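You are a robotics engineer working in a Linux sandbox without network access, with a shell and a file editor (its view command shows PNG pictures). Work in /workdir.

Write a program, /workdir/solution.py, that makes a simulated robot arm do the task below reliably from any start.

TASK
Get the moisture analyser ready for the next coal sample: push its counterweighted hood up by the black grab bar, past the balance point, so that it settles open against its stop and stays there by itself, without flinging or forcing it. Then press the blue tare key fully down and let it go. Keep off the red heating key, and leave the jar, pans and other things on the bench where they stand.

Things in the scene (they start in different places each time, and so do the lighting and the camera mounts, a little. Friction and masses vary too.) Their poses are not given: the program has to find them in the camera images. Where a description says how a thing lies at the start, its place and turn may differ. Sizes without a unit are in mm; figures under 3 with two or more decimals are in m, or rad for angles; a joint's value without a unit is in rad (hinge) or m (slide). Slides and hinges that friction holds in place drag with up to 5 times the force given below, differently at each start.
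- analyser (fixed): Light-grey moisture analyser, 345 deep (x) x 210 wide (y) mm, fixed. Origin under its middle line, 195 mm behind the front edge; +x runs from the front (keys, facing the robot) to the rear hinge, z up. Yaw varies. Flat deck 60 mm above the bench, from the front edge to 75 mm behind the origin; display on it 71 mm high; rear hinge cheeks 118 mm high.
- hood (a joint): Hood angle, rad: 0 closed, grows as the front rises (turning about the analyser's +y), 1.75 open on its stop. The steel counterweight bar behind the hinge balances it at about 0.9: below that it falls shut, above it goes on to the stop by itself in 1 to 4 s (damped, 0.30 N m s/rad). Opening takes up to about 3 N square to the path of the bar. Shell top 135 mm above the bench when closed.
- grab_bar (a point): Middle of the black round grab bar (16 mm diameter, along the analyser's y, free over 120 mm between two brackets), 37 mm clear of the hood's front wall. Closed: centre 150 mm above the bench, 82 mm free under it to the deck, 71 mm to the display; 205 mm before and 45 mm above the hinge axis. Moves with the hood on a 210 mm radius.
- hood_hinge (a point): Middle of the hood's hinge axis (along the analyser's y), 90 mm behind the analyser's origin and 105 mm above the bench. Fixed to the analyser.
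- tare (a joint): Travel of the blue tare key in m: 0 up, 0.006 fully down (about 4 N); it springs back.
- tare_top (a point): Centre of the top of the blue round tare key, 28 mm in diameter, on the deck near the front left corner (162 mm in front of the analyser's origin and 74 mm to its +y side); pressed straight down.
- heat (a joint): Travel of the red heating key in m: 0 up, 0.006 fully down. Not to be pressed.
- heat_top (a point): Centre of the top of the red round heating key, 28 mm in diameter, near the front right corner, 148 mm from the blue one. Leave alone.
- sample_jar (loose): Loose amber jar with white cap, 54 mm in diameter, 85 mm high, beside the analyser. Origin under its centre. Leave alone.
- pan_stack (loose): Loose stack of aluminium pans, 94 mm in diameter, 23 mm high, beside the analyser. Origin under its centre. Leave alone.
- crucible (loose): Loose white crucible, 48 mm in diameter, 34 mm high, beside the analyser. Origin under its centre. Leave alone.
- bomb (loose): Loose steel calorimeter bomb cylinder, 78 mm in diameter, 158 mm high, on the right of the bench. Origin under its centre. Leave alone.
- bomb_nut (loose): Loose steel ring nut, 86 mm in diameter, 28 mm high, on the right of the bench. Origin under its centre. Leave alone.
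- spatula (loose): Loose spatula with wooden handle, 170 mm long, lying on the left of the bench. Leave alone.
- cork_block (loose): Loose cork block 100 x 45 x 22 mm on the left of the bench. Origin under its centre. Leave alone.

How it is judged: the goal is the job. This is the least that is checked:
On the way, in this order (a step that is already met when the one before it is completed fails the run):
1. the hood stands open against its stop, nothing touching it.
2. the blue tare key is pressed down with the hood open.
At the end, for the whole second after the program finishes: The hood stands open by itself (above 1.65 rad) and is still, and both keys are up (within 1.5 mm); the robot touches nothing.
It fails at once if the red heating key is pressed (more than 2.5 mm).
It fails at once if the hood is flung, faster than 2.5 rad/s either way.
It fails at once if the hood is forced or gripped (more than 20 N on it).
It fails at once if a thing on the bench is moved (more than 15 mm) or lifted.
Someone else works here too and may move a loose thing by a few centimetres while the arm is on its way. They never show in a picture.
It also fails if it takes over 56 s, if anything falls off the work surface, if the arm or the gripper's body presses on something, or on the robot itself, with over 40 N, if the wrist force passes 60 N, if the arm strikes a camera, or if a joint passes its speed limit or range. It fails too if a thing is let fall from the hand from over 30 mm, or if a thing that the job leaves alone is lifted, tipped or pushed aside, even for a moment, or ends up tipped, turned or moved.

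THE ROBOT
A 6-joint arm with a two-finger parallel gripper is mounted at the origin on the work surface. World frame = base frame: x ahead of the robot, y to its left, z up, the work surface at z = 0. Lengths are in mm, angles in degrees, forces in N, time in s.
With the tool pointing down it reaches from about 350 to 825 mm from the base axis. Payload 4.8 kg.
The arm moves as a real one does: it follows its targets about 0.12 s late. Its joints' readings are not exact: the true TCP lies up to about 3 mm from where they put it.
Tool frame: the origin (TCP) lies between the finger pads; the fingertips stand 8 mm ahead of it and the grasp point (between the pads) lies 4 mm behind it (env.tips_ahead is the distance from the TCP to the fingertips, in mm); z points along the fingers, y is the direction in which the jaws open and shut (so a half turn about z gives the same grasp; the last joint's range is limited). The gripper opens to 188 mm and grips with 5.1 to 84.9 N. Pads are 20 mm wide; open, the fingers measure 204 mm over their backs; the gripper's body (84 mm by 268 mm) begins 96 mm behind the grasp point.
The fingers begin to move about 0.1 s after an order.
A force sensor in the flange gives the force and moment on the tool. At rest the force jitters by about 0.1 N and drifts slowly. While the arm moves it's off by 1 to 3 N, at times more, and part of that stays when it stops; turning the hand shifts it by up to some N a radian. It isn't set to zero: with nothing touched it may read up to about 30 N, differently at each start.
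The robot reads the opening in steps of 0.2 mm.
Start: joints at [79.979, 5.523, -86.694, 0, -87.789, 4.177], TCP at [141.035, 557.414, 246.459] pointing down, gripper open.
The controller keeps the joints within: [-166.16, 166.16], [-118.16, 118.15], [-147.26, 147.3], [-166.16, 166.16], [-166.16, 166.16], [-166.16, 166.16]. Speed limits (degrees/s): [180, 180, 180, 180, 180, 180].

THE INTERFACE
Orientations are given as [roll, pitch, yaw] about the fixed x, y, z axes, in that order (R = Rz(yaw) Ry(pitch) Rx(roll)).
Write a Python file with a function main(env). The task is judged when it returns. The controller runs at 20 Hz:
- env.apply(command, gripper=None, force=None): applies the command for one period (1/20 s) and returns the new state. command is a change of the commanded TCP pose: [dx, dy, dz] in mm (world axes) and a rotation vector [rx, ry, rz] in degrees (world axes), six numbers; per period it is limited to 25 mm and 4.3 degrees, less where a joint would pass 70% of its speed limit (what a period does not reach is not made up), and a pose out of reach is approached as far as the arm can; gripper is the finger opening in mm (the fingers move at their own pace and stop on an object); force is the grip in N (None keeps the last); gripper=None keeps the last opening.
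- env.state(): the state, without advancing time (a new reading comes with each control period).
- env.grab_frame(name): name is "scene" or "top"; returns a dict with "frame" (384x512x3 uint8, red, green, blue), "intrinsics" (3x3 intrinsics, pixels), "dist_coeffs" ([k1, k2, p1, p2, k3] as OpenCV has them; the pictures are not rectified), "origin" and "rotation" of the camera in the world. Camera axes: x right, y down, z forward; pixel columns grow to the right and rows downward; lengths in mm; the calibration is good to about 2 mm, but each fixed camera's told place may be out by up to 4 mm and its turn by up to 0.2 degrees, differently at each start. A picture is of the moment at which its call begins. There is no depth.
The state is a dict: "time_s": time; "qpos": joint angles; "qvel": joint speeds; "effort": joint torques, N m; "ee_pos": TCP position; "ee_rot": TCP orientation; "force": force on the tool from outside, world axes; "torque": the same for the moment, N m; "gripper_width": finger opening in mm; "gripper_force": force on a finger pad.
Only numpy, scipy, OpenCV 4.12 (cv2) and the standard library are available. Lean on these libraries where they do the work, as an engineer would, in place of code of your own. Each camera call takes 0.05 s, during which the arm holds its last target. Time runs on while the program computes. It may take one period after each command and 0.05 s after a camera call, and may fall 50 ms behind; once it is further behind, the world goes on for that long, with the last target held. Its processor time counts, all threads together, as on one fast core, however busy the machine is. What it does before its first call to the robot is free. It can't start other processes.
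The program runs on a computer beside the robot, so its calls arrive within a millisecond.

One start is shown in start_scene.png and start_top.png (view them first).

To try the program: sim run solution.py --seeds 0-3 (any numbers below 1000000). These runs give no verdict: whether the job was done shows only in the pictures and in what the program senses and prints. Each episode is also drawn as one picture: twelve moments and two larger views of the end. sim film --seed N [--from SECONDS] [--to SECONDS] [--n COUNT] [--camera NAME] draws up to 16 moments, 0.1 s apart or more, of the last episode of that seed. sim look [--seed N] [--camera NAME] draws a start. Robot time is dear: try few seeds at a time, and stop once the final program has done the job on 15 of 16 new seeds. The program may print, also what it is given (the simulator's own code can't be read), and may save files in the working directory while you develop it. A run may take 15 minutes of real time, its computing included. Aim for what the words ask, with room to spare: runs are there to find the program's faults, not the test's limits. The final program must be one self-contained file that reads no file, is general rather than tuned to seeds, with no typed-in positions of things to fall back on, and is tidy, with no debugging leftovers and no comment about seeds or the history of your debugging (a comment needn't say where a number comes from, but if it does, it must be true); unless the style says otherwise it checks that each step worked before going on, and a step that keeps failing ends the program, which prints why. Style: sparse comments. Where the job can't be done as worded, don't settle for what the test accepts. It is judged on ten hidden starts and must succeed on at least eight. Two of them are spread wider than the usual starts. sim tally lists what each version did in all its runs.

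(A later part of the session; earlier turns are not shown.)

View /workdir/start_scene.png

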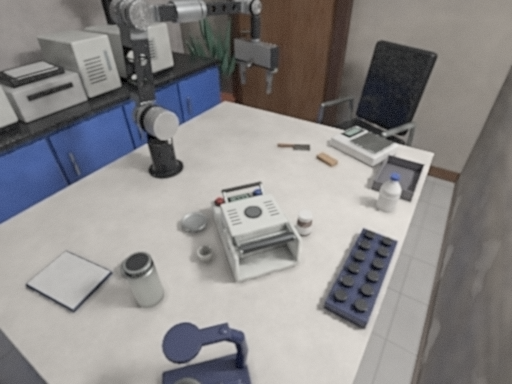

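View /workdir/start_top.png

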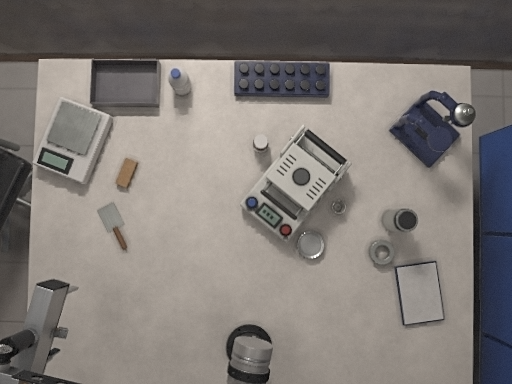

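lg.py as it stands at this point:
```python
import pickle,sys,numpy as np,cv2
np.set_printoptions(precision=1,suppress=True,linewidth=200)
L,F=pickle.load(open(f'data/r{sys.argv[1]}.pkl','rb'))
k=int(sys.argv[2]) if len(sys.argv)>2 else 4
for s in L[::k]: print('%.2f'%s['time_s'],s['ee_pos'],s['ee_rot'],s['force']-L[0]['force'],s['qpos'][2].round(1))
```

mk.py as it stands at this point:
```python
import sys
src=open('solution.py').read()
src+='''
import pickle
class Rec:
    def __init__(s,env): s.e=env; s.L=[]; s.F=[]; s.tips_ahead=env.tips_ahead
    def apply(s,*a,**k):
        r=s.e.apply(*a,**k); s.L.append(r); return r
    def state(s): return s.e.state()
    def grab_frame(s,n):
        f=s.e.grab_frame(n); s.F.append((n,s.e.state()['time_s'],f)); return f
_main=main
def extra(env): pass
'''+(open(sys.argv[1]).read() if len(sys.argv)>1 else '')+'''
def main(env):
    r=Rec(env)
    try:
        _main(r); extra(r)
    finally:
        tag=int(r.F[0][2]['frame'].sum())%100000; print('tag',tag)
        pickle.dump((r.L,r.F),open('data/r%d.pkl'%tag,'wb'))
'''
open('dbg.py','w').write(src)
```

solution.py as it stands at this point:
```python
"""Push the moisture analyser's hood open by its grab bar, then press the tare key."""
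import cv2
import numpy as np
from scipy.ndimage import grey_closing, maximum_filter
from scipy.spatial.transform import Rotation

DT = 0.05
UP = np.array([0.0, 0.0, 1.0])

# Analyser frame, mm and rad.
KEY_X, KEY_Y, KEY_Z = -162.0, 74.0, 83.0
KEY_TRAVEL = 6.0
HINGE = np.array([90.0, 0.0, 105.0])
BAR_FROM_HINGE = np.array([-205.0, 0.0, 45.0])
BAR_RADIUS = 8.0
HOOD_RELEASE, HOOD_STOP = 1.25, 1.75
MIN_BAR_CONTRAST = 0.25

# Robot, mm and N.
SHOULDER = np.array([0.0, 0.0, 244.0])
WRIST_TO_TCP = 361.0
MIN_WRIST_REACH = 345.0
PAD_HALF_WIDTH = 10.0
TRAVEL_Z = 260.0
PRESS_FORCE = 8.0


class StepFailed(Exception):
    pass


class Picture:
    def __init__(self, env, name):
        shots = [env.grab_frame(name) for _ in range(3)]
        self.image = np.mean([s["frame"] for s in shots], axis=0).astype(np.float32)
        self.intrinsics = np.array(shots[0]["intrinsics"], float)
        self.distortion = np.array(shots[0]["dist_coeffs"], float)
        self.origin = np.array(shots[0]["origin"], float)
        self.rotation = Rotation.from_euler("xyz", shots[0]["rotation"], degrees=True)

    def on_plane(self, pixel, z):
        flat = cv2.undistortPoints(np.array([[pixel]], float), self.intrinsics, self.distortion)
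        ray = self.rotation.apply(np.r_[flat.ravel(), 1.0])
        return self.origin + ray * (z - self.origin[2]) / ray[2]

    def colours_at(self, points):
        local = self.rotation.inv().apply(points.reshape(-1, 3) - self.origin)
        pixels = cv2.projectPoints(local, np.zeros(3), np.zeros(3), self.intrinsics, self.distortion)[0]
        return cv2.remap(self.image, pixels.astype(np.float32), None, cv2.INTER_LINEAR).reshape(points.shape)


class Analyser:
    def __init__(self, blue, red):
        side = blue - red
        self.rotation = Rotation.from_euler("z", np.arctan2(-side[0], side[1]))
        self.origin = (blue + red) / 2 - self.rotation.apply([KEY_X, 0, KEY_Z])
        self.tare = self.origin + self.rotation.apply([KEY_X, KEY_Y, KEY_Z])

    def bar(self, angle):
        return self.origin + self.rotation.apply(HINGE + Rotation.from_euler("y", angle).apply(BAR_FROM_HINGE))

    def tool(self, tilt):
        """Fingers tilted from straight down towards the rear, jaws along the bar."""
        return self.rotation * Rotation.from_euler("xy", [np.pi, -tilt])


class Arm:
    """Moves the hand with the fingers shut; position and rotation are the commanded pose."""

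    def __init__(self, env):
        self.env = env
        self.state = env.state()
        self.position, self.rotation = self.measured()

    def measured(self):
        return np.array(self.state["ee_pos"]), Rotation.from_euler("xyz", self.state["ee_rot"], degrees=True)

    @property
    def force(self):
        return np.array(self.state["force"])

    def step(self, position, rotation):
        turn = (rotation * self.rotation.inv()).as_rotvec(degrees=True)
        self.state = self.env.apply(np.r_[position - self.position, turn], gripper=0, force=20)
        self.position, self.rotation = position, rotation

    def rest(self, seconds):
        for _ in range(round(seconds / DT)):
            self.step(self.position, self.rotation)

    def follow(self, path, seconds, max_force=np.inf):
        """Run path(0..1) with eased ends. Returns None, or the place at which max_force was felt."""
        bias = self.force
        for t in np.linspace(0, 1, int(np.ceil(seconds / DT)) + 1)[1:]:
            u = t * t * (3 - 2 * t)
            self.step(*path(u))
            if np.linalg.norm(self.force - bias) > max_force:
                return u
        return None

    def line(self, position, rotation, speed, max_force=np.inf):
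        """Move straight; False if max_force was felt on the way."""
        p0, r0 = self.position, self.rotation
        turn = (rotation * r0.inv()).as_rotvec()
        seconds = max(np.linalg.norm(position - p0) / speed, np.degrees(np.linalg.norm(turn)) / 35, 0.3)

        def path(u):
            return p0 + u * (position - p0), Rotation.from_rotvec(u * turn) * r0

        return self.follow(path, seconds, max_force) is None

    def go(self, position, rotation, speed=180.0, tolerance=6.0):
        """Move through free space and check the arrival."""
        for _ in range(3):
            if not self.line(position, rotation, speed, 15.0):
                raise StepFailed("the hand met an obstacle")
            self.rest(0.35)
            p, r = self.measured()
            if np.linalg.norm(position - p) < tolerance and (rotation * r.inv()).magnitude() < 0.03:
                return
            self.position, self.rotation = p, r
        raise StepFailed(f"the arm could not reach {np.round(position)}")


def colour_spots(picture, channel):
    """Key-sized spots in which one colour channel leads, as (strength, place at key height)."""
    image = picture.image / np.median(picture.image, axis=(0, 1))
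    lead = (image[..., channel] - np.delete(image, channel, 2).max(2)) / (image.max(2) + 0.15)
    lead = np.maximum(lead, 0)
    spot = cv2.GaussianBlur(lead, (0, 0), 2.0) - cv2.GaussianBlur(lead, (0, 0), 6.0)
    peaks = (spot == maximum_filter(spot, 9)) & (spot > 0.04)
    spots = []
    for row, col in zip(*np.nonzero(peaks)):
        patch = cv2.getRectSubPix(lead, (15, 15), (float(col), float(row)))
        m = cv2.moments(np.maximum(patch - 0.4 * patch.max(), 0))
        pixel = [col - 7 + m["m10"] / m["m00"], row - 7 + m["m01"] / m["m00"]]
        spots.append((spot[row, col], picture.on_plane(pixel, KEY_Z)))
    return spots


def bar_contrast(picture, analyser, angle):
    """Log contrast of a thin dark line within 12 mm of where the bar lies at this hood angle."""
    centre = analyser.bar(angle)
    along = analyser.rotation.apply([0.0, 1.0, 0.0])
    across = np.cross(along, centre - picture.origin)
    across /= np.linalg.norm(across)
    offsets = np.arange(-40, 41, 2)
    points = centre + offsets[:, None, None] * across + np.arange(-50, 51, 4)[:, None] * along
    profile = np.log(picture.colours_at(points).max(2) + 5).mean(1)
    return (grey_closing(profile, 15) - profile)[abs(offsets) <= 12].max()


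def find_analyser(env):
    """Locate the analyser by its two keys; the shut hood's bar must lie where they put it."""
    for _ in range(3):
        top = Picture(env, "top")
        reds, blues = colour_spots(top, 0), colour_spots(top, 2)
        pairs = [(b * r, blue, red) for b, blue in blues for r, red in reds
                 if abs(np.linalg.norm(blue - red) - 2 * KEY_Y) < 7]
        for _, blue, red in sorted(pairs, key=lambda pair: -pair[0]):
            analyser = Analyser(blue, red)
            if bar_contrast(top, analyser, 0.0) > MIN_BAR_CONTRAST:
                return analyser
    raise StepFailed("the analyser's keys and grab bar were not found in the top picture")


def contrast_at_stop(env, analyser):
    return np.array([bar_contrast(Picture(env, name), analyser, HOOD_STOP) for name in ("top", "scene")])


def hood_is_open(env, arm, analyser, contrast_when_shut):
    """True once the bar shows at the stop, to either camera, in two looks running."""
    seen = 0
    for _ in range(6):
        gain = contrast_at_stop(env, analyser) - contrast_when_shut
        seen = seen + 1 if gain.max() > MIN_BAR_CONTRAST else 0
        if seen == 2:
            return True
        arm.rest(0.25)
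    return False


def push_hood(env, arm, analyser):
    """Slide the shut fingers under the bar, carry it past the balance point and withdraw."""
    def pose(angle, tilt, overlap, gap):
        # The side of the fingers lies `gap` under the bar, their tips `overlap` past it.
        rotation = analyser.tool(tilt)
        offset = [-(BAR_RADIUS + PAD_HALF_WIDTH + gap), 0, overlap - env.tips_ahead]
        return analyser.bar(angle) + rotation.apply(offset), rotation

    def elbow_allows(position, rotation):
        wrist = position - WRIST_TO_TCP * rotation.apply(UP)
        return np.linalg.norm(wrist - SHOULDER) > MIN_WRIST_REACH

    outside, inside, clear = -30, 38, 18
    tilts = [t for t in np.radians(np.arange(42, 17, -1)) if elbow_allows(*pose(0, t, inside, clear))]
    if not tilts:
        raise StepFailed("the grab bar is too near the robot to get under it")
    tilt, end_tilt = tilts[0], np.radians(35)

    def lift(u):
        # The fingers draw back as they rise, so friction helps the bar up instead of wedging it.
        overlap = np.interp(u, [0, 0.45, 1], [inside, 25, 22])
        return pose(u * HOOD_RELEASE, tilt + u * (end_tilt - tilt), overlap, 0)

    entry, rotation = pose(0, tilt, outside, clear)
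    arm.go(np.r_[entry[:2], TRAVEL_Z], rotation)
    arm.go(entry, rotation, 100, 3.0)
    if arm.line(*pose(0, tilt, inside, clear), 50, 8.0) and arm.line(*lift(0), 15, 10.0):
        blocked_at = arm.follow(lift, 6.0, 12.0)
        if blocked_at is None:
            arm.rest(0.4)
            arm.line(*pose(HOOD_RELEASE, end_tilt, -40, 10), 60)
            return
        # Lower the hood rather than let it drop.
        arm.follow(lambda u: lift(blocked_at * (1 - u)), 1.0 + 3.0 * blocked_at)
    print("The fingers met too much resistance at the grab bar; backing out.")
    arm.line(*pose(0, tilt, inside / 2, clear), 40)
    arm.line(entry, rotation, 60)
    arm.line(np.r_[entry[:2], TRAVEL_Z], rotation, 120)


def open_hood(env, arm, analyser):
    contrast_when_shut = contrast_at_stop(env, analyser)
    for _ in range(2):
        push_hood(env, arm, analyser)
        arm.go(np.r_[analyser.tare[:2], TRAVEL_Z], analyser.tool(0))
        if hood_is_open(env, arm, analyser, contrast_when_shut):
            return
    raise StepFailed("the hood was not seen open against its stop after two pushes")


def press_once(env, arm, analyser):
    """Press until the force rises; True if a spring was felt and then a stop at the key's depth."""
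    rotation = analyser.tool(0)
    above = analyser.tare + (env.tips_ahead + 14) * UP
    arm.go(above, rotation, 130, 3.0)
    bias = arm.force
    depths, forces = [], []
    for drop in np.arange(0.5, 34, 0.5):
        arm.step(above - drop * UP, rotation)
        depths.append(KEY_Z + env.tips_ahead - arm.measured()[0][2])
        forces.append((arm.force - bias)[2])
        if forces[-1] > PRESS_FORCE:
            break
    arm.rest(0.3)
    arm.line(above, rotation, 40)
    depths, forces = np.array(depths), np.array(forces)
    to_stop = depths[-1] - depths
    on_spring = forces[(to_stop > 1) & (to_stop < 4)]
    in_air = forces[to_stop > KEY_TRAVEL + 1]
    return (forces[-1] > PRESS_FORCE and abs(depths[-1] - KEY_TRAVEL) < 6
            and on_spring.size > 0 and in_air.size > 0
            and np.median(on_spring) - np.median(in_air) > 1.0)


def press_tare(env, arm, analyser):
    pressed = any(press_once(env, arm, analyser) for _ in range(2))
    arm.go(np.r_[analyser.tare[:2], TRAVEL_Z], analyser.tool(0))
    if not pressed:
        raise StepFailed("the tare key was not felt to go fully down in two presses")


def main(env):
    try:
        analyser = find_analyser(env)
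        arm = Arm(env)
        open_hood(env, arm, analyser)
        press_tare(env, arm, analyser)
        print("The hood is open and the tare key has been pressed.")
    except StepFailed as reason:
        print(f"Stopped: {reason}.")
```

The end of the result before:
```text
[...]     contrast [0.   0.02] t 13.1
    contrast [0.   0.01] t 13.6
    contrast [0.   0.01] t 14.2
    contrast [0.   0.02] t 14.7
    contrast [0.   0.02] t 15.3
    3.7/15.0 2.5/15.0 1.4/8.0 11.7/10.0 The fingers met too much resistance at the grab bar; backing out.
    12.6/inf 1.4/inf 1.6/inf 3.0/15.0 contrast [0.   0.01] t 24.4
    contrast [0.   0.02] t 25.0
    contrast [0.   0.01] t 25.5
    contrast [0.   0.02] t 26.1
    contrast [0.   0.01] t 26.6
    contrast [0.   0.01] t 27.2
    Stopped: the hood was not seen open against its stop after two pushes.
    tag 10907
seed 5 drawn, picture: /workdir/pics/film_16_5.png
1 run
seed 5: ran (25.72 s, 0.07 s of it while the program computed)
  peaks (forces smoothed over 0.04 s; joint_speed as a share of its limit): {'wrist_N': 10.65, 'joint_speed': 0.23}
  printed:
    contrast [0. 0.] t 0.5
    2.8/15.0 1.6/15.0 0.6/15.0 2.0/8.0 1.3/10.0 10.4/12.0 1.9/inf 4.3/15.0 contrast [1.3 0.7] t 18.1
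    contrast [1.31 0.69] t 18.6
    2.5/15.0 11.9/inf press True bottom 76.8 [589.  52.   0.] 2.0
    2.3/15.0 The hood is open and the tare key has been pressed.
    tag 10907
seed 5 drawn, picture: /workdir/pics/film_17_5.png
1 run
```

```bash
cd /workdir; python3 lg.py 10907 2 | awk '$1>8.3 && $1<14.5'
```

```text
8.38 [465.3  47.8 111.3] [179.9 -26.9   1.7] [ 0.5 -1.8 -0.3] -139.3
8.47 [467.1  48.  112.3] [179.9 -26.9   1.6] [ 0.5 -1.   0.5] -138.9
8.57 [468.7  48.2 113.2] [179.9 -26.9   1.6] [ 0.8 -0.9  0.4] -138.7
8.68 [469.9  48.3 113.8] [180.  -26.9   1.6] [ 0.6 -1.3  0.4] -138.5
8.78 [470.8  48.3 114.3] [180.  -26.9   1.6] [ 0.5 -1.3  0.5] -138.3
8.88 [471.1  48.4 114.4] [180.  -26.9   1.6] [ 0.1 -1.3  0.6] -138.3
8.97 [471.3  48.4 114.8] [180.  -27.    1.6] [ 0.1 -1.5  0.3] -138.2
9.07 [471.7  48.6 115.4] [180.  -27.    1.6] [ 0.2 -1.4  0.4] -138.2
9.18 [472.3  48.8 116.3] [-180.   -27.1    1.6] [ 0.4 -1.1  0.5] -138.1
9.28 [472.3  48.7 117.3] [180.  -27.    1.6] [ 0.5 -1.4  0.5] -138.0
9.38 [472.2  48.5 118.5] [180.  -27.    1.6] [ 0.4 -1.2 -0. ] -137.8
9.47 [472.6  48.6 121.2] [180.  -27.1   1.6] [ 0.1 -1.5  0.2] -137.6
9.57 [473.2  48.6 124.3] [180.  -27.2   1.6] [ 0.3 -1.4  0.1] -137.4
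9.68 [473.9  48.7 127.5] [180.  -27.3   1.6] [ 0.6 -1.1  0.3] -137.2
9.78 [474.7  48.5 131. ] [180.  -27.4   1.6] [ 0.5 -1.6  0.2] -136.9
9.88 [475.1  48.4 134.3] [179.9 -27.4   1.7] [-0.5 -1.2 -1.3] -136.6
9.97 [475.6  48.4 137.5] [179.9 -27.5   1.8] [-1.3 -1.1 -1.2] -136.3
10.07 [476.7  48.4 141.7] [179.9 -27.6   1.7] [-3.5 -1.6 -0.8] -135.9
10.18 [477.8  48.4 146.1] [179.9 -27.7   1.7] [-5.8 -1.5  0.3] -135.5
10.28 [479.1  48.5 150.7] [179.9 -27.8   1.7] [-7.  -1.9 -0.4] -135.0
10.38 [480.6  48.5 155.5] [179.9 -27.9   1.7] [-8.2 -1.9  0.7] -134.5
10.47 [482.3  48.6 161. ] [179.9 -28.1   1.7] [-8.7 -1.6  1.2] -134.0
10.57 [484.5  48.7 166.9] [179.9 -28.3   1.7] [-9.4 -2.1  1.4] -133.4
10.68 [487.2  48.8 173.5] [180.  -28.6   1.7] [-8.4 -1.8  1.6] -132.8
10.78 [490.3  49.  179.8] [180.  -28.9   1.7] [-6.  -1.8  1.2] -132.2
10.88 [493.2  49.1 185.7] [180.  -29.2   1.7] [-5.7 -2.   0.8] -131.5
10.97 [496.3  49.2 191.5] [180.  -29.4   1.7] [-4.7 -1.3  1.1] -130.8
11.07 [499.6  49.4 197.1] [-180.   -29.6    1.7] [-3.6 -1.   1.1] -130.1
11.18 [503.   49.5 202.1] [-180.   -29.7    1.6] [-3.6 -1.1  0.4] -129.3
11.28 [506.4  49.6 206.9] [180.  -29.9   1.6] [-3.3 -0.7 -0. ] -128.6
11.38 [510.1  49.6 212. ] [180.  -30.    1.6] [-3.4 -0.8  0.2] -127.8
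11.47 [513.9  49.7 217.2] [180.  -30.2   1.6] [-3.7 -0.9  0.9] -127.0
11.57 [518.   49.8 222.4] [180.  -30.4   1.6] [-2.5 -1.   0.5] -126.2
11.68 [522.2  49.9 227.6] [180.  -30.5   1.6] [-2.3 -1.5  0.9] -125.4
11.78 [526.8  50.  232.4] [180.  -30.7   1.6] [-2.6 -1.7  0.4] -124.5
11.88 [531.5  50.1 236.8] [180.  -30.9   1.6] [-1.9 -2.2  1. ] -123.7
11.97 [536.3  50.2 241.1] [180.  -31.1   1.6] [-1.7 -1.1  0.8] -122.9
12.07 [541.1  50.2 245.2] [180.  -31.2   1.6] [-1.9 -0.5 -0.1] -122.1
12.18 [545.9  50.3 249.1] [179.9 -31.4   1.6] [-1.3 -1.5  0.7] -121.3
12.28 [551.   50.4 252.8] [179.9 -31.5   1.6] [-1.5 -1.3  0.1] -120.5
12.38 [556.7  50.6 256.7] [179.9 -31.8   1.6] [-0.9 -1.6  0.7] -119.7
12.47 [562.3  50.8 260.3] [180.  -32.    1.6] [-1.  -0.9  0.6] -118.9
12.57 [567.8  51.1 263.6] [180.  -32.3   1.6] [-1.6 -1.4  0.4] -118.1
12.68 [573.3  51.2 266.8] [180.  -32.5   1.6] [-1.1 -1.6  0.1] -117.3
12.78 [578.7  51.4 269.6] [180.  -32.6   1.6] [-1.2 -1.6  1.1] -116.6
12.88 [584.1  51.6 272.3] [180.  -32.8   1.6] [-1.1 -1.  -0.1] -115.8
12.97 [589.4  51.7 274.7] [180.  -33.    1.6] [-1.5 -1.5  0.1] -115.1
13.07 [594.5  51.9 276.9] [180.  -33.2   1.6] [-0.9 -1.3  0.5] -114.5
13.18 [599.6  52.  278.9] [180.  -33.4   1.6] [-1.2 -1.3 -0.2] -113.8
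13.28 [604.6  52.2 280.8] [180.  -33.5   1.6] [-0.9 -1.6 -0.1] -113.2
13.38 [609.4  52.3 282.3] [180.  -33.7   1.6] [-1.1 -1.   0.2] -112.6
13.47 [614.   52.4 283.8] [180.  -33.8   1.6] [-0.7 -1.2  1. ] -112.0
13.57 [618.4  52.6 285.1] [180.  -34.    1.6] [-1.2 -1.3  0.5] -111.5
13.68 [622.6  52.7 286.2] [180.  -34.1   1.6] [-1.  -1.7  0.2] -111.0
13.78 [626.6  52.8 287.2] [180.  -34.2   1.6] [-0.5 -1.3  0.5] -110.5
13.88 [630.3  52.9 288. ] [180.  -34.3   1.6] [-0.9 -1.9  0.4] -110.1
13.97 [633.8  53.  288.8] [180.  -34.4   1.6] [-0.6 -1.3  0.4] -109.7
14.07 [637.   53.1 289.4] [180.  -34.5   1.6] [-0.8 -1.5  0.2] -109.3
14.18 [639.8  53.2 289.8] [180.  -34.6   1.6] [-0.9 -0.7  0.3] -109.0
14.28 [642.3  53.2 290.3] [180.  -34.7   1.6] [-0.3 -1.4  0.1] -108.7
14.38 [644.5  53.3 290.6] [180.  -34.8   1.6] [-0.6 -1.4  0. ] -108.5
14.47 [646.3  53.4 290.9] [180.  -34.8   1.6] [-0.7 -1.6  0.3] -108.3
```

```bash
cd /workdir; python3 - <<'E'
s=open('solution.py').read()
a=s.index('def push_hood'); b=s.index('def open_hood')
s=s[:a]+'''def push_pose(env, analyser, angle, tilt, overlap, gap):
    """Pose with the side of the shut fingers `gap` under the bar and their tips `overlap` past it."""
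    rotation = analyser.tool(tilt)
    offset = [-(BAR_RADIUS + PAD_HALF_WIDTH + gap), 0, overlap - env.tips_ahead]
    return analyser.bar(angle) + rotation.apply(offset), rotation


def entry_tilt(env, analyser):
    """The steepest tilt at the shut bar that does not fold the elbow to its limit."""
    for tilt in np.radians(np.arange(42, 17, -1)):
        position, rotation = push_pose(env, analyser, 0, tilt, ENTRY_OVERLAP, ENTRY_GAP)
        wrist = position - WRIST_TO_TCP * rotation.apply(UP)
        if np.linalg.norm(wrist - SHOULDER) > MIN_WRIST_REACH:
            return tilt
    raise StepFailed("the grab bar is too near the robot to get under it")


def lift_bar(env, arm, analyser, tilt):
    """Feel for the bar, carry it past the balance point and withdraw. False leaves the hood shut."""
    expected, rotation = push_pose(env, analyser, 0, tilt, ENTRY_OVERLAP, 0)
    normal = rotation.apply([1.0, 0.0, 0.0])
    if not arm.touch(normal, 2 * ENTRY_GAP):
        print("The grab bar was not felt.")
        return False
    # The bar's height is known, so an early or late touch means it lies nearer or further.
    first_overlap = ENTRY_OVERLAP + (expected - arm.measured()[0]) @ normal * np.tan(tilt)
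    shift = arm.position - push_pose(env, analyser, 0, tilt, first_overlap, 0)[0]

    def lift(u):
        # The fingers draw back as they rise, so friction helps the bar up instead of wedging it.
        overlap = FINAL_OVERLAP + (first_overlap - FINAL_OVERLAP) * (1 - u) ** 3
        position, turned = push_pose(env, analyser, u * HOOD_RELEASE, tilt + u * (FINAL_TILT - tilt), overlap, 0)
        return position + shift, turned

    blocked_at = arm.follow(lift, 6.0, 9.0)
    if blocked_at is not None:
        print("The hood resisted; lowering it again.")
        arm.follow(lambda u: lift(blocked_at * (1 - u)), 1.0 + 3.0 * blocked_at)
        return False
    arm.rest(0.4)
    arm.line(arm.position + arm.rotation.apply([-10, 0, -60]), arm.rotation, 60)
    return True


def push_hood(env, arm, analyser):
    tilt = entry_tilt(env, analyser)
    outside, rotation = push_pose(env, analyser, 0, tilt, -30, ENTRY_GAP)
    under, _ = push_pose(env, analyser, 0, tilt, ENTRY_OVERLAP, ENTRY_GAP)
    overhead = np.r_[outside[:2], TRAVEL_Z]
    arm.go(overhead, rotation)
    arm.go(outside, rotation, 100, 3.0)
    if arm.line(under, rotation, 50, 6.0):
        if lift_bar(env, arm, analyser, tilt):
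            return
        arm.line(under, rotation, 30)
    else:
        print("The fingers met something on their way under the grab bar.")
    arm.line(outside, rotation, 60)
    arm.line(overhead, rotation, 120)


'''+s[b:]
s=s.replace('''    def go(self, position''','''    def touch(self, direction, distance):
        """Creep along direction until something keeps pushing back; False if nothing does."""
        self.rest(0.4)
        bias = self.force
        for _ in range(round(distance / TOUCH_STEP)):
            self.step(self.position + TOUCH_STEP * direction, self.rotation)
            if (bias - self.force) @ direction > TOUCH_FORCE:
                self.rest(0.25)
                if (bias - self.force) @ direction > 0.75 * TOUCH_FORCE:
                    return True
        return False

    def go(self, position''')
s=s.replace('''PRESS_FORCE = 8.0
''','''TOUCH_STEP, TOUCH_FORCE = 0.35, 2.0
PRESS_FORCE = 8.0

# Fingers against the bar, mm and rad.
ENTRY_GAP, ENTRY_OVERLAP = 18.0, 42.0
FINAL_OVERLAP, FINAL_TILT = 22.0, 0.6
''').replace("for _ in range(6):\n        gain","for _ in range(5):\n        gain").replace("The steepest tilt","The greatest tilt")
open('solution.py','w').write(s)
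E
cat >> x2.py <<'E'
_t=Arm.touch
def touch(self,d,dist):
    n=len(self.env.L); p=self.measured()[0]; r=_t(self,d,dist); L=self.env.L[n:]; b=L[7]['force']
    f=[(b-s['force'])@d for s in L[7:]]
    print('[touch',r,'after %.1f'%((self.measured()[0]-p)@d),'peak %.1f air %.1f]'%(max(f),max(np.abs(f[:-14]),default=0)),end=' '); return r
Arm.touch=touch
E
for e in 10 -10; do cp x2.py x3.py; cat >> x3.py <<E
_fa=find_analyser
def find_analyser(env):
    a=_fa(env); d=a.rotation.apply([$e,0,0]); a.origin=a.origin+d; a.tare=a.tare+d; return a
E
python3 mk.py x3.py; sim run dbg.py --seeds 5; python3 lg.py 10907 4 | awk '$1>9 && $1<16'; done
```

```text
seed 5: ran (27.22 s, 0.07 s of it while the program computed)
  peaks (forces smoothed over 0.04 s; joint_speed as a share of its limit): {'wrist_N': 10.88, 'joint_speed': 0.23}
  printed:
    contrast [0.   0.02] t 0.5
    2.8/15.0 1.7/15.0 0.9/15.0 1.4/6.0 [touch True after 12.7 peak 5.6 air 0.5] 7.2/9.0 1.6/inf 4.2/15.0 contrast [1.45 0.69] t 19.6
    contrast [1.45 0.69] t 20.1
    1.8/15.0 12.3/inf press True bottom 76.8 [609.  52.   0.] 2.0
    1.8/15.0 The hood is open and the tare key has been pressed.
    tag 10907
seed 5 drawn, picture: /workdir/pics/film_18_5.png
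1 run
9.18 [485.4  48.9 105.3] [179.9 -29.9   1.7] [ 0.1 -1.   0.5] -140.1
9.38 [486.6  49.  106. ] [180.  -29.9   1.6] [ 0.1 -1.2  0.5] -139.9
9.57 [487.8  49.  106.7] [180.  -29.9   1.6] [-0.2 -1.4  0.4] -139.7
9.78 [489.   49.1 107.4] [180.  -29.9   1.6] [-0.1 -1.4  0.4] -139.5
9.97 [490.2  49.1 108. ] [180.  -29.9   1.6] [-0.8 -1.2  0.2] -139.2
10.18 [490.5  49.1 107.8] [179.8 -29.8   1.9] [-6.1 -1.7  1.7] -139.1
10.38 [490.6  49.1 107.8] [179.8 -29.8   1.9] [-6.7 -1.8  1.7] -139.1
10.57 [490.6  49.1 107.8] [179.9 -29.8   1.9] [-6.9 -2.1  0.3] -139.1
10.78 [490.7  49.1 109.1] [179.9 -29.7   1.8] [-5.4 -2.1 -0.1] -138.9
10.97 [491.4  49.1 112.9] [179.9 -29.7   1.8] [-3.2 -1.4 -0.8] -138.6
11.18 [493.4  49.3 121.5] [179.9 -30.1   1.7] [-0.4 -1.4 -1.6] -138.0
11.38 [494.3  49.4 129.5] [180.  -30.2   1.7] [-0.7 -0.9 -1.8] -137.4
11.57 [495.7  49.4 138. ] [180.  -30.4   1.6] [-0.4 -1.2 -1.4] -136.6
11.78 [497.8  49.4 147.7] [180.  -30.5   1.6] [-0.9 -1.7 -1.5] -135.7
11.97 [500.6  49.4 158.2] [180.  -30.7   1.6] [-0.4 -1.1 -1. ] -134.6
12.18 [504.4  49.6 170.7] [-180.   -31.     1.6] [-0.2 -1.6 -1.1] -133.3
12.38 [508.9  49.7 181.5] [-180.   -31.1    1.6] [-0.1 -1.5 -1.1] -131.9
12.57 [514.1  49.8 192.1] [180.  -31.2   1.6] [-1.  -1.4 -1.2] -130.4
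12.78 [520.4  50.  203.2] [180.  -31.4   1.6] [-0.6 -1.6 -0.4] -128.8
12.97 [527.6  50.2 214.2] [180.  -31.6   1.6] [-1.1 -1.5 -1.3] -127.1
13.18 [535.7  50.4 224.9] [180.  -31.8   1.6] [-1.  -1.3 -1.6] -125.3
13.38 [544.5  50.7 234.9] [180.  -32.    1.6] [-1.  -0.9 -1. ] -123.5
13.57 [554.   51.  244.2] [180.  -32.3   1.6] [-1.2 -1.3 -0.6] -121.7
13.78 [564.1  51.2 252.7] [180.  -32.5   1.6] [-0.6 -1.2 -0.6] -119.9
13.97 [574.5  51.6 260.3] [180.  -32.7   1.6] [-0.7 -1.1 -0.6] -118.1
14.18 [585.1  51.9 266.9] [180.  -32.9   1.6] [-1.2 -0.1 -0.2] -116.3
14.38 [595.4  52.2 272.6] [179.9 -33.    1.7] [-0.7 -1.2 -0.1] -114.6
14.57 [605.6  52.2 277.1] [179.9 -33.2   1.6] [-0.6 -1.5  0.6] -113.1
14.78 [616.2  52.5 281.3] [179.9 -33.4   1.6] [-1.  -1.5  0.4] -111.6
14.97 [625.9  52.9 284.5] [180.  -33.6   1.6] [-0.4 -1.4  0.8] -110.2
15.18 [634.9  53.2 287. ] [180.  -33.8   1.6] [-0.8 -1.3  0.5] -109.0
15.38 [642.9  53.4 288.9] [180.  -33.9   1.6] [-0.4 -1.2  0. ] -108.0
15.57 [649.8  53.6 290.2] [180.  -34.    1.6] [-0.6 -1.1 -0. ] -107.0
15.78 [655.6  53.8 291.1] [180.  -34.1   1.6] [-0.2 -1.5  0.2] -106.3
15.97 [660.   53.9 291.7] [180.  -34.2   1.6] [-0.6 -1.8  0.7] -105.7
seed 5: ran (29.77 s, 0.07 s of it while the program computed)
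  peaks (forces smoothed over 0.04 s; joint_speed as a share of its limit): {'wrist_N': 13.32, 'joint_speed': 0.22}
  printed:
    contrast [0. 0.] t 0.5
    2.8/15.0 1.6/15.0 0.6/15.0 2.1/6.0 [touch True after 30.3 peak 5.3 air 0.8] 7.0/9.0 1.8/inf 5.6/15.0 contrast [1.3 0.7] t 22.1
    contrast [1.31 0.69] t 22.6
    2.0/15.0 13.8/inf press True bottom 76.8 [589.  52.   0.] 2.0
    2.5/15.0 The hood is open and the tare key has been pressed.
    tag 10907
seed 5 drawn, picture: /workdir/pics/film_19_5.png
1 run
9.18 [463.8  48.1 106.2] [179.9 -26.9   1.6] [ 0.4 -1.   0.6] -139.9
9.38 [465.1  48.2 106.9] [180.  -26.9   1.6] [ 0.4 -1.2  0.6] -139.6
9.57 [466.3  48.3 107.5] [180.  -26.9   1.6] [ 0.1 -1.4  0.4] -139.4
9.78 [467.5  48.3 108.1] [180.  -26.9   1.6] [ 0.2 -1.4  0.5] -139.2
9.97 [468.8  48.4 108.8] [180.  -26.9   1.6] [ 0.3 -1.1  0.2] -139.0
10.18 [470.   48.4 109.4] [180.  -26.9   1.6] [ 0.3 -1.4  0.3] -138.8
10.38 [471.3  48.4 110. ] [180.  -26.9   1.6] [ 0.2 -1.5  0.3] -138.6
10.57 [472.5  48.5 110.7] [180.  -26.9   1.6] [ 0.2 -1.3  0.1] -138.4
10.78 [473.8  48.5 111.3] [180.  -26.9   1.6] [ 0.2 -1.5  0.5] -138.2
10.97 [475.   48.5 111.9] [180.  -26.9   1.6] [ 0.3 -1.1  0.5] -138.0
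11.18 [476.3  48.6 112.6] [180.  -26.9   1.6] [ 0.2 -1.2  0.2] -137.7
11.38 [477.5  48.6 113.2] [180.  -26.9   1.6] [ 0.3 -1.1 -0.1] -137.5
11.57 [478.8  48.6 113.8] [180.  -26.9   1.6] [ 0.4 -1.2  0.3] -137.3
11.78 [480.   48.7 114.5] [180.  -26.9   1.6] [-0.2 -1.5  0.3] -137.1
11.97 [481.2  48.7 115.1] [180.  -26.9   1.6] [ 0.3 -1.1  0.6] -136.9
12.18 [482.5  48.7 115.8] [180.  -26.9   1.6] [ 0.4 -1.5  0.3] -136.7
12.38 [483.6  48.8 116.3] [180.  -26.9   1.6] [-0.9 -1.4  0.4] -136.5
12.57 [484.   48.7 116.1] [179.9 -26.8   1.9] [-5.6 -1.4  1.4] -136.3
12.78 [484.   48.8 116. ] [179.9 -26.8   1.8] [-6.2 -1.7  1.9] -136.3
12.97 [484.1  48.8 116.1] [179.9 -26.8   1.8] [-6.3 -2.   0.5] -136.3
13.18 [484.2  48.8 117.2] [179.9 -26.7   1.8] [-6.1 -2.2 -0.4] -136.2
13.38 [484.7  48.8 119.9] [179.9 -26.7   1.8] [-5.3 -1.6 -0.5] -135.9
13.57 [486.   48.8 125.4] [179.9 -26.9   1.8] [-4.8 -1.8 -0.3] -135.4
13.78 [488.5  48.9 134.4] [179.9 -27.3   1.7] [-2.3 -1.8 -0.7] -134.8
13.97 [491.2  49.1 144.2] [180.  -27.7   1.6] [-0.3 -1.5 -1.2] -134.0
14.18 [493.4  49.2 153.2] [180.  -27.9   1.6] [-0.7 -0.5 -1.3] -133.2
14.38 [496.6  49.2 163.2] [180.  -28.2   1.6] [-0.2 -1.5 -1.7] -132.2
14.57 [500.9  49.3 175.1] [-180.   -28.6    1.6] [-0.3 -1.7 -0.8] -131.0
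14.78 [505.7  49.4 185.1] [-180.   -28.9    1.6] [-0.6 -1.4 -1.1] -129.8
14.97 [511.4  49.6 195.1] [180.  -29.1   1.6] [-0.2 -1.3 -0.7] -128.4
15.18 [518.1  49.8 205.7] [180.  -29.4   1.6] [-0.8 -1.2 -0.8] -126.9
15.38 [525.7  50.  216.2] [180.  -29.8   1.6] [-0.4 -1.  -1.4] -125.3
15.57 [534.1  50.2 226.5] [180.  -30.1   1.6] [-0.8 -1.  -1.5] -123.7
15.78 [543.2  50.5 236.1] [180.  -30.5   1.6] [-0.1 -1.4 -1.3] -122.0
15.97 [552.9  50.8 245.1] [180.  -30.9   1.6] [-1.  -1.6 -0.4] -120.3
```

```bash
cd /workdir; python3 - <<'E'
s=open('solution.py').read()
s=s.replace('''np.tan(tilt)
    shift''','''np.tan(tilt)
    arm.line(arm.position - 2.5 * normal, rotation, 10)
    arm.rest(0.25)
    shift''')
open('solution.py','w').write(s)
E
python3 mk.py x3.py; sim run dbg.py --seeds 5;python3 mk.py x2.py; sim run dbg.py --seeds 1-2
```

```text
seed 5: ran (30.27 s, 0.07 s of it while the program computed)
  peaks (forces smoothed over 0.04 s; joint_speed as a share of its limit): {'wrist_N': 10.65, 'joint_speed': 0.22}
  printed:
    contrast [0. 0.] t 0.5
    2.8/15.0 1.6/15.0 0.6/15.0 2.1/6.0 [touch True after 30.3 peak 5.3 air 0.8] 0.7/inf 5.5/9.0 1.6/inf 5.8/15.0 contrast [1.31 0.69] t 22.6
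    contrast [1.31 0.69] t 23.2
    2.2/15.0 11.5/inf press True bottom 76.8 [589.  52.   0.] 2.0
    2.3/15.0 The hood is open and the tare key has been pressed.
    tag 10907
seed 5 drawn, picture: /workdir/pics/film_20_5.png
1 run
seed 1: ran (29.31 s, 0.06 s of it while the program computed)
  peaks (forces smoothed over 0.04 s; joint_speed as a share of its limit): {'wrist_N': 13.26, 'joint_speed': 0.27}
  printed:
    contrast [0. 0.] t 0.5
    6.2/15.0 2.2/15.0 0.4/15.0 1.7/6.0 [touch True after 21.7 peak 4.7 air 0.7] 0.4/inf 6.1/9.0 1.8/inf 2.8/15.0 contrast [1.18 0.17] t 21.6
    contrast [1.18 0.17] t 22.2
    1.9/15.0 13.6/inf press True bottom 76.9 [638. 148.  -0.] 30.0
    1.6/15.0 The hood is open and the tare key has been pressed.
    tag 6925
seed 2: ran (29.06 s, 0.06 s of it while the program computed)
  peaks (forces smoothed over 0.04 s; joint_speed as a share of its limit): {'wrist_N': 11.79, 'joint_speed': 0.19}
  printed:
    contrast [0.   0.19] t 0.5
    4.3/15.0 1.4/15.0 0.7/15.0 1.8/6.0 [touch True after 16.7 peak 5.4 air 0.7] 0.8/inf 6.8/9.0 1.5/inf 2.3/15.0 contrast [1.16 1.33] t 21.4
    contrast [1.16 1.32] t 21.9
    2.4/15.0 13.1/inf press True bottom 77.1 [ 576. -172.    0.] -48.0
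    2.0/15.0 The hood is open and the tare key has been pressed.
    tag 6671
seed 1 drawn, picture: /workdir/pics/film_22_1.png
seed 2 drawn, picture: /workdir/pics/film_22_2.png
2 run
```

```bash
cd /workdir; python3 lg.py 6671 1 | awk '$1>10.8 && $1<14.5'; python3 lg.py 6925 2 | awk '$1>11 && $1<15';  python3 lg.py 6925 2 | awk '$1<5'
```

```text
10.81 [503.6 -92.  110. ] [179.9 -42.  -48.1] [-3.4  0.8 -0.6] -139.7
10.86 [503.8 -92.2 110.2] [179.9 -42.  -48.1] [-3.7  0.5 -0.4] -139.7
10.91 [504.  -92.4 110.5] [179.9 -42.  -48.1] [-3.4  0.1 -0.7] -139.6
10.96 [504.2 -92.6 110.8] [179.9 -42.  -48.1] [-3.3  0.2 -0.7] -139.6
11.01 [504.3 -92.8 111. ] [179.9 -42.  -48.1] [-3.4  0.2 -0.4] -139.6
11.06 [504.5 -92.9 111.3] [179.9 -42.  -48.1] [-3.5  0.4 -0.7] -139.5
11.11 [504.7 -93.1 111.5] [179.9 -42.  -48.1] [-3.7  0.7 -0.3] -139.5
11.16 [504.8 -93.2 111.5] [179.9 -42.  -48.1] [-4.2  1.6 -0.9] -139.5
11.21 [504.8 -93.3 111.6] [179.7 -41.9 -47.8] [-4.8  1.9 -0.7] -139.5
11.26 [504.8 -93.4 111.6] [179.6 -41.9 -47.6] [-5.6  3.2 -1.1] -139.4
11.31 [504.8 -93.4 111.6] [179.6 -41.9 -47.6] [-6.8  4.2 -0.5] -139.4
11.36 [504.9 -93.5 111.6] [179.6 -41.9 -47.7] [-7.9  4.9 -0.7] -139.4
11.41 [504.9 -93.5 111.6] [179.6 -41.9 -47.7] [-8.1  5.3 -0.3] -139.4
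11.46 [504.9 -93.5 111.6] [179.6 -41.9 -47.7] [-8.3  5.4 -0.4] -139.4
11.51 [504.9 -93.5 111.5] [179.6 -41.9 -47.7] [-8.3  5.3 -0.4] -139.4
11.56 [504.9 -93.5 111.5] [179.6 -41.9 -47.7] [-8.2  5.3 -0.4] -139.4
11.61 [504.9 -93.5 111.5] [179.6 -41.9 -47.7] [-8.3  5.5 -0.3] -139.4
11.66 [504.9 -93.5 111.5] [179.6 -41.9 -47.7] [-8.2  5.2 -0.3] -139.4
11.71 [504.9 -93.5 111.5] [179.7 -41.9 -47.8] [-8.   5.1 -0.4] -139.4
11.76 [504.9 -93.5 111.5] [179.8 -41.9 -47.9] [-7.7  5.4 -0.5] -139.4
11.81 [504.9 -93.5 111.5] [179.8 -41.9 -48. ] [-7.5  5.1 -0.6] -139.4
11.86 [504.9 -93.4 111.5] [179.9 -41.9 -48.1] [-7.5  5.3 -0.6] -139.4
11.91 [504.9 -93.4 111.5] [179.9 -41.9 -48.1] [-7.5  5.5 -0.8] -139.4
11.96 [504.9 -93.4 111.5] [179.9 -41.9 -48.1] [-7.6  5.3 -0.6] -139.4
12.01 [504.9 -93.4 111.5] [179.9 -41.9 -48.1] [-7.5  5.2 -0.6] -139.4
12.06 [504.9 -93.4 111.5] [179.9 -41.9 -48.1] [-7.6  5.2 -0.9] -139.4
12.11 [504.9 -93.4 111.5] [179.9 -41.9 -48.2] [-7.5  5.4 -0.9] -139.4
12.16 [504.9 -93.4 111.5] [179.9 -41.9 -48.2] [-7.5  5.3 -0.8] -139.4
12.21 [504.9 -93.4 111.5] [179.9 -41.9 -48.1] [-7.4  5.3 -0.9] -139.4
12.26 [504.9 -93.4 111.5] [179.9 -41.9 -48.1] [-7.5  5.1 -0.6] -139.4
12.31 [504.9 -93.4 111.5] [179.9 -41.9 -48.1] [-7.4  5.2 -0.9] -139.4
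12.36 [504.9 -93.4 111.5] [179.9 -41.9 -48. ] [-7.2  5.1 -0.5] -139.4
12.41 [504.8 -93.4 111.5] [179.8 -41.8 -48. ] [-6.2  4.  -0.5] -139.4
12.46 [504.8 -93.4 111.4] [179.7 -41.8 -47.9] [-4.3  2.8 -0.7] -139.4
12.51 [504.6 -93.4 111.5] [179.7 -41.8 -47.9] [-2.9  2.5 -2.4] -139.3
12.56 [504.4 -93.6 112.3] [179.7 -41.8 -47.9] [-3.   2.  -2.4] -139.3
12.61 [504.3 -93.9 113.6] [179.7 -41.8 -47.9] [-3.1  1.  -2.7] -139.2
12.66 [504.1 -94.  115. ] [179.7 -41.8 -48. ] [-3.   0.8 -2.1] -139.1
12.71 [504.  -94.2 116.4] [179.7 -41.7 -48. ] [-3.3  0.5 -2. ] -139.0
12.76 [504.  -94.2 117.9] [179.7 -41.7 -48.1] [-3.5  0.4 -2.3] -138.9
12.81 [504.1 -94.1 119.5] [179.7 -41.7 -48.1] [-3.9  0.5 -2.1] -138.8
12.86 [504.2 -94.1 121.2] [179.8 -41.7 -48.1] [-3.8  0.7 -2.4] -138.7
12.91 [504.4 -93.9 122.9] [179.8 -41.6 -48.1] [-4.   0.4 -2.8] -138.6
12.96 [504.6 -93.7 124.7] [179.8 -41.6 -48.1] [-3.4  0.2 -2.5] -138.4
13.01 [504.8 -93.5 126.6] [179.8 -41.6 -48.1] [-3.9  0.5 -2.8] -138.3
13.06 [505.  -93.4 128.5] [179.8 -41.5 -48. ] [-3.5  0.2 -2.5] -138.1
13.11 [505.2 -93.2 130.4] [179.8 -41.5 -48. ] [-3.4  0.2 -2.4] -137.9
13.16 [505.4 -93.  132.4] [179.8 -41.4 -48. ] [-3.8  0.5 -2.4] -137.8
13.21 [505.6 -93.1 134.5] [179.8 -41.4 -48. ] [-3.7  0.3 -2.9] -137.6
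13.26 [505.9 -93.3 136.6] [179.9 -41.3 -48. ] [-3.8  1.5 -2.3] -137.4
13.31 [506.2 -93.6 138.8] [179.9 -41.3 -48. ] [-3.5  1.2 -2.7] -137.2
13.36 [506.5 -94.  141.1] [179.9 -41.2 -48. ] [-3.4  0.8 -2.8] -137.0
13.41 [506.9 -94.4 143.4] [179.9 -41.1 -48. ] [-3.5  0.6 -2.9] -136.7
13.46 [507.2 -94.9 145.8] [179.9 -41.1 -48. ] [-3.4  0.6 -2.3] -136.5
13.51 [507.5 -95.4 148.2] [179.9 -41.  -48.1] [-3.3  1.2 -2.4] -136.3
13.56 [507.9 -96.  150.7] [179.9 -41.  -48.1] [-3.3  1.1 -2.6] -136.0
13.61 [508.2 -96.5 153.1] [179.9 -40.9 -48.1] [-3.4  0.4 -2.6] -135.7
13.66 [508.6 -97.1 155.6] [179.9 -40.8 -48.1] [-3.   1.  -2.4] -135.5
13.71 [509.  -97.8 158.2] [179.9 -40.7 -48.1] [-3.9  0.6 -2.7] -135.2
13.76 [509.4 -98.4 160.8] [179.9 -40.7 -48.1] [-3.2  0.6 -2.9] -134.9
13.81 [509.8 -99.1 163.4] [179.9 -40.6 -48.1] [-3.3  0.9 -2.2] -134.6
13.86 [510.2 -99.9 166.1] [179.8 -40.5 -48.1] [-3.2  0.7 -2.9] -134.3
13.91 [ 510.6 -100.7  168.8] [179.8 -40.4 -48.1] [-3.3  1.3 -2.4] -134.0
13.96 [ 511.  -101.6  171.5] [179.8 -40.3 -48.1] [-3.3  1.9 -2.2] -133.7
14.01 [ 511.4 -102.5  174.3] [179.7 -40.3 -48.1] [-3.7  0.6 -2.4] -133.3
14.06 [ 511.8 -103.5  177. ] [179.7 -40.2 -48.1] [-3.   1.2 -2.1] -133.0
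14.11 [ 512.5 -104.3  179.7] [179.7 -40.1 -48.1] [-2.9  0.5 -2.2] -132.6
14.16 [ 513.4 -105.2  182.4] [179.7 -40.  -48.1] [-3.1  0.3 -1.7] -132.3
14.21 [ 514.3 -106.   185.2] [179.7 -39.9 -48.1] [-4.5  0.6 -2.6] -131.9
14.26 [ 515.3 -106.8  188.1] [179.8 -39.8 -48.2] [-4.2  0.6 -2.4] -131.5
14.31 [ 516.4 -107.7  191.1] [179.8 -39.8 -48.2] [-3.4  1.1 -2.8] -131.2
14.36 [ 517.6 -108.6  194.3] [179.9 -39.7 -48.2] [-3.9  0.1 -2.3] -130.8
14.41 [ 518.7 -109.6  197.5] [180.  -39.6 -48.2] [-3.6  0.3 -2.4] -130.4
14.46 [ 519.9 -110.6  200.8] [-179.9  -39.6  -48.3] [-3.8  0.9 -2.7] -130.0
11.06 [546.7  95.5 113.2] [-180.  -42.   30.] [-5.  -1.7 -3.4] -134.3
11.16 [547.1  95.8 113.7] [-180.  -42.   30.] [-4.8 -1.9 -3.7] -134.3
11.26 [547.5  96.  114.1] [-180.  -42.   30.] [-4.9 -2.  -3.3] -134.2
11.36 [548.   96.3 114.6] [-180.  -42.   30.] [-4.7 -1.9 -3.3] -134.1
11.46 [548.1  96.4 114.6] [-180.   -41.9   30. ] [-6.2 -3.1 -3.5] -134.0
11.56 [548.2  96.5 114.6] [-180.   -41.9   30. ] [-7.6 -4.2 -3.6] -134.0
11.66 [548.2  96.5 114.6] [-180.   -41.8   30. ] [-8.6 -5.  -3.7] -134.0
11.76 [548.3  96.6 114.7] [-180.   -41.8   30. ] [-9.3 -5.3 -3.8] -134.0
11.86 [548.3  96.6 114.7] [-180.   -41.8   30. ] [-9.6 -5.3 -3.8] -134.0
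11.96 [548.3  96.6 114.7] [-180.   -41.8   30. ] [-9.5 -5.4 -3.7] -134.0
12.06 [548.3  96.6 114.7] [179.9 -41.8  30.2] [-9.2 -5.3 -3.7] -134.0
12.16 [548.3  96.6 114.7] [179.8 -41.8  30.3] [-8.8 -5.2 -3.9] -134.0
12.26 [548.3  96.5 114.7] [179.8 -41.8  30.3] [-9.  -5.1 -3.8] -133.9
12.36 [548.3  96.6 114.7] [179.8 -41.8  30.3] [-8.9 -5.1 -3.8] -134.0
12.46 [548.3  96.5 114.7] [179.8 -41.8  30.3] [-9.1 -5.4 -3.8] -133.9
12.56 [548.3  96.6 114.7] [179.8 -41.8  30.3] [-8.1 -5.4 -4. ] -133.9
12.66 [548.1  96.7 114.7] [-180.   -41.8   30. ] [-6.4 -4.7 -4.4] -133.9
12.76 [547.7  96.9 115.7] [-179.8  -41.8   29.9] [-5.5 -2.  -4. ] -133.9
12.86 [546.8  96.5 116.5] [-179.8  -41.7   29.8] [-5.4 -1.8 -5.2] -133.9
12.96 [547.   96.2 119. ] [-179.8  -41.6   29.8] [-5.3 -1.3 -4.7] -133.8
13.06 [547.6  96.4 122.3] [-179.9  -41.6   29.9] [-5.9 -1.3 -5.1] -133.5
13.16 [548.2  96.5 125.8] [-179.9  -41.6   29.9] [-6.  -1.6 -4.9] -133.3
13.26 [548.8  96.7 129.4] [-180.   -41.6   29.9] [-4.9 -1.2 -5.3] -133.0
13.36 [549.3  96.9 133.2] [-180.   -41.5   29.9] [-5.  -2.  -4.9] -132.7
13.46 [549.9  97.2 137.1] [-180.   -41.4   29.9] [-5.1 -2.1 -4.8] -132.3
13.56 [550.6  97.6 141.3] [-180.   -41.3   29.9] [-5.2 -2.2 -4.8] -131.9
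13.66 [551.4  98.1 145.7] [-180.   -41.1   29.9] [-4.7 -2.  -4.9] -131.5
13.76 [552.3  98.7 150.3] [-180.  -41.   30.] [-4.9 -2.  -5. ] -131.0
13.86 [553.3  99.4 155.1] [-180.   -40.9   30. ] [-5.1 -1.7 -5.7] -130.4
13.96 [554.6 100.1 160.1] [-180.   -40.7   30. ] [-5.5 -1.5 -4.7] -129.9
14.06 [556.  100.9 165.7] [-180.   -40.6   30. ] [-5.1 -2.  -5. ] -129.3
14.16 [557.7 101.9 171.7] [180.  -40.5  30. ] [-5.  -1.6 -4.3] -128.6
14.26 [559.7 102.9 178.2] [179.9 -40.5  30. ] [-5.5 -2.3 -3.8] -127.9
14.36 [561.6 104.  183.2] [179.9 -40.3  30. ] [-5.7 -2.  -4.7] -127.1
14.46 [563.6 105.2 187.9] [180. -40.  30.] [-5.5 -1.3 -5.3] -126.4
14.56 [565.9 106.6 192.9] [180.  -39.8  30. ] [-5.3 -1.4 -5.1] -125.6
14.66 [568.4 108.1 198.1] [-180.   -39.6   30. ] [-5.  -2.1 -4.8] -124.7
14.76 [571.2 109.7 203.3] [-180.   -39.4   30. ] [-5.  -1.7 -4.9] -123.8
14.86 [574.1 111.4 208.6] [-180.   -39.2   30. ] [-5.3 -2.1 -4.1] -122.9
14.96 [577.3 113.2 213.9] [-180.  -39.   30.] [-5.4 -2.6 -4.8] -121.9
0.56 [139.8 558.9 243.4] [-179.7    0.1   75.7] [0. 0. 0.] -86.7
0.66 [139.8 558.9 243.5] [-179.7    0.1   75.7] [ 0.4  0.6 -1.3] -86.7
0.76 [141.  557.  245.9] [-179.9   -0.2   75.7] [-0.4  0.9 -0.6] -87.0
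0.86 [143.4 552.1 246.6] [179.9  -0.6  75.4] [-0.8  0.6 -0.7] -88.0
0.96 [148.6 544.7 247. ] [179.6  -1.2  74.8] [ 0.4  0.4 -0.8] -89.5
1.06 [155.9 535.3 247.5] [179.3  -1.9  73.9] [-1.1 -0.2  0.1] -91.2
1.16 [163.9 524.4 248.1] [179.   -2.8  73. ] [-1.3 -0.2 -1.1] -93.3
1.26 [172.7 510.9 248.6] [178.6  -3.6  71.9] [-0.5  1.2 -0.5] -95.6
1.36 [182.3 494.9 249. ] [178.2  -4.5  70.6] [-0.4  0.2  0.1] -98.1
1.46 [193.4 479.5 249.7] [177.8  -5.8  69.3] [-0.4  1.1 -1.1] -100.7
1.56 [205.3 462.7 250.3] [177.4  -7.2  67.8] [-1.5 -0.  -0.3] -103.4
1.66 [218.1 444.8 251. ] [177.   -8.8  66.3] [-1.6  0.8 -1.3] -106.2
1.76 [231.6 425.9 251.6] [176.6 -10.4  64.6] [-2.3 -0.7 -0.6] -109.0
1.86 [245.6 406.2 252.3] [176.3 -12.1  62.9] [-1.8 -0.   1.7] -111.7
1.96 [260.2 385.7 253. ] [176.  -13.9  61.2] [-1.8 -0.7 -1. ] -114.4
2.06 [275.1 364.8 253.7] [175.8 -15.7  59.4] [-3.  -0.8 -0.9] -116.9
2.16 [290.7 343.2 254.5] [175.5 -17.6  57.6] [-1.6 -0.3 -1.8] -119.2
2.26 [307.  321.  255.4] [175.1 -19.5  55.8] [-1.1 -0.3 -1. ] -121.4
2.36 [322.3 299.3 256. ] [175.1 -21.3  53.9] [-2.8 -1.2 -0.6] -123.3
2.46 [337.5 277.7 256.6] [175.1 -23.2  52. ] [-3.1 -1.6 -1.5] -125.0
2.56 [352.6 256.4 257.1] [175.2 -25.1  50.1] [-3.  -0.5 -2.6] -126.5
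2.66 [367.4 235.4 257.7] [175.3 -26.9  48.2] [-3.1 -1.5 -0.4] -127.6
2.76 [381.9 215.  258.1] [175.5 -28.7  46.3] [-4.2 -2.  -0.1] -128.6
2.86 [395.9 195.3 258.7] [175.7 -30.4  44.5] [-3.  -1.2 -2.7] -129.2
2.96 [409.4 176.3 259.2] [176.  -32.   42.7] [-5.1 -2.2 -2. ] -129.7
3.06 [422.2 158.3 259.8] [176.4 -33.6  40.9] [-4.2 -2.3 -3.2] -129.9
3.16 [434.3 141.1 262.3] [176.6 -35.3  39.3] [-3.4 -2.4 -2.1] -130.0
3.26 [445.6 124.4 262.9] [177.  -36.6  37.6] [-3.7 -1.  -2.7] -130.0
3.36 [455.6 107.8 261.6] [177.4 -37.7  35.8] [-5.5 -2.  -2.5] -130.0
3.46 [463.8  93.5 258.7] [177.7 -38.4  34.5] [-4.5 -1.8 -2.8] -130.0
3.56 [471.4  82.6 258.7] [178.1 -39.3  33.3] [-5.1 -2.  -3.2] -129.8
3.66 [477.8  73.5 258.9] [178.4 -40.   32.3] [-5.  -1.7 -3.7] -129.6
3.76 [483.6  67.1 259.7] [178.8 -40.8  31.3] [-4.6 -1.4 -3.8] -129.3
3.86 [488.6  63.5 261.2] [179.2 -41.4  30.6] [-5.  -1.7 -3.2] -129.0
3.96 [491.5  61.9 261.9] [179.4 -41.8  30.3] [-5.3 -1.7 -3.5] -128.9
4.06 [492.7  62.  262.3] [179.6 -41.9  30.2] [-5.  -1.3 -3.3] -128.8
4.16 [493.2  62.4 262.6] [179.6 -42.   30.1] [-5.1 -1.6 -3.3] -128.7
4.26 [493.5  62.5 262.8] [179.6 -42.   30.1] [-5.1 -1.9 -3.4] -128.7
4.36 [493.8  62.6 262.9] [179.6 -42.1  30.1] [-5.3 -1.4 -3.4] -128.7
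4.46 [495.2  62.6 263.6] [179.4 -42.3  30.2] [-5.2 -1.9 -2. ] -128.7
4.56 [495.5  62.7 258. ] [179.4 -42.4  30.2] [-4.4 -1.7 -1.7] -129.3
4.66 [494.8  63.  246.7] [179.5 -42.3  30.2] [-4.1 -2.1 -2.6] -130.4
4.76 [494.4  63.1 233.5] [179.6 -42.2  30.2] [-4.4 -2.4 -2.3] -131.6
4.86 [494.2  63.  219.2] [179.6 -42.1  30.1] [-4.5 -1.3 -2.6] -133.0
4.96 [494.1  63.  204.6] [179.7 -42.1  30.1] [-5.6 -2.5 -2.9] -134.3
```

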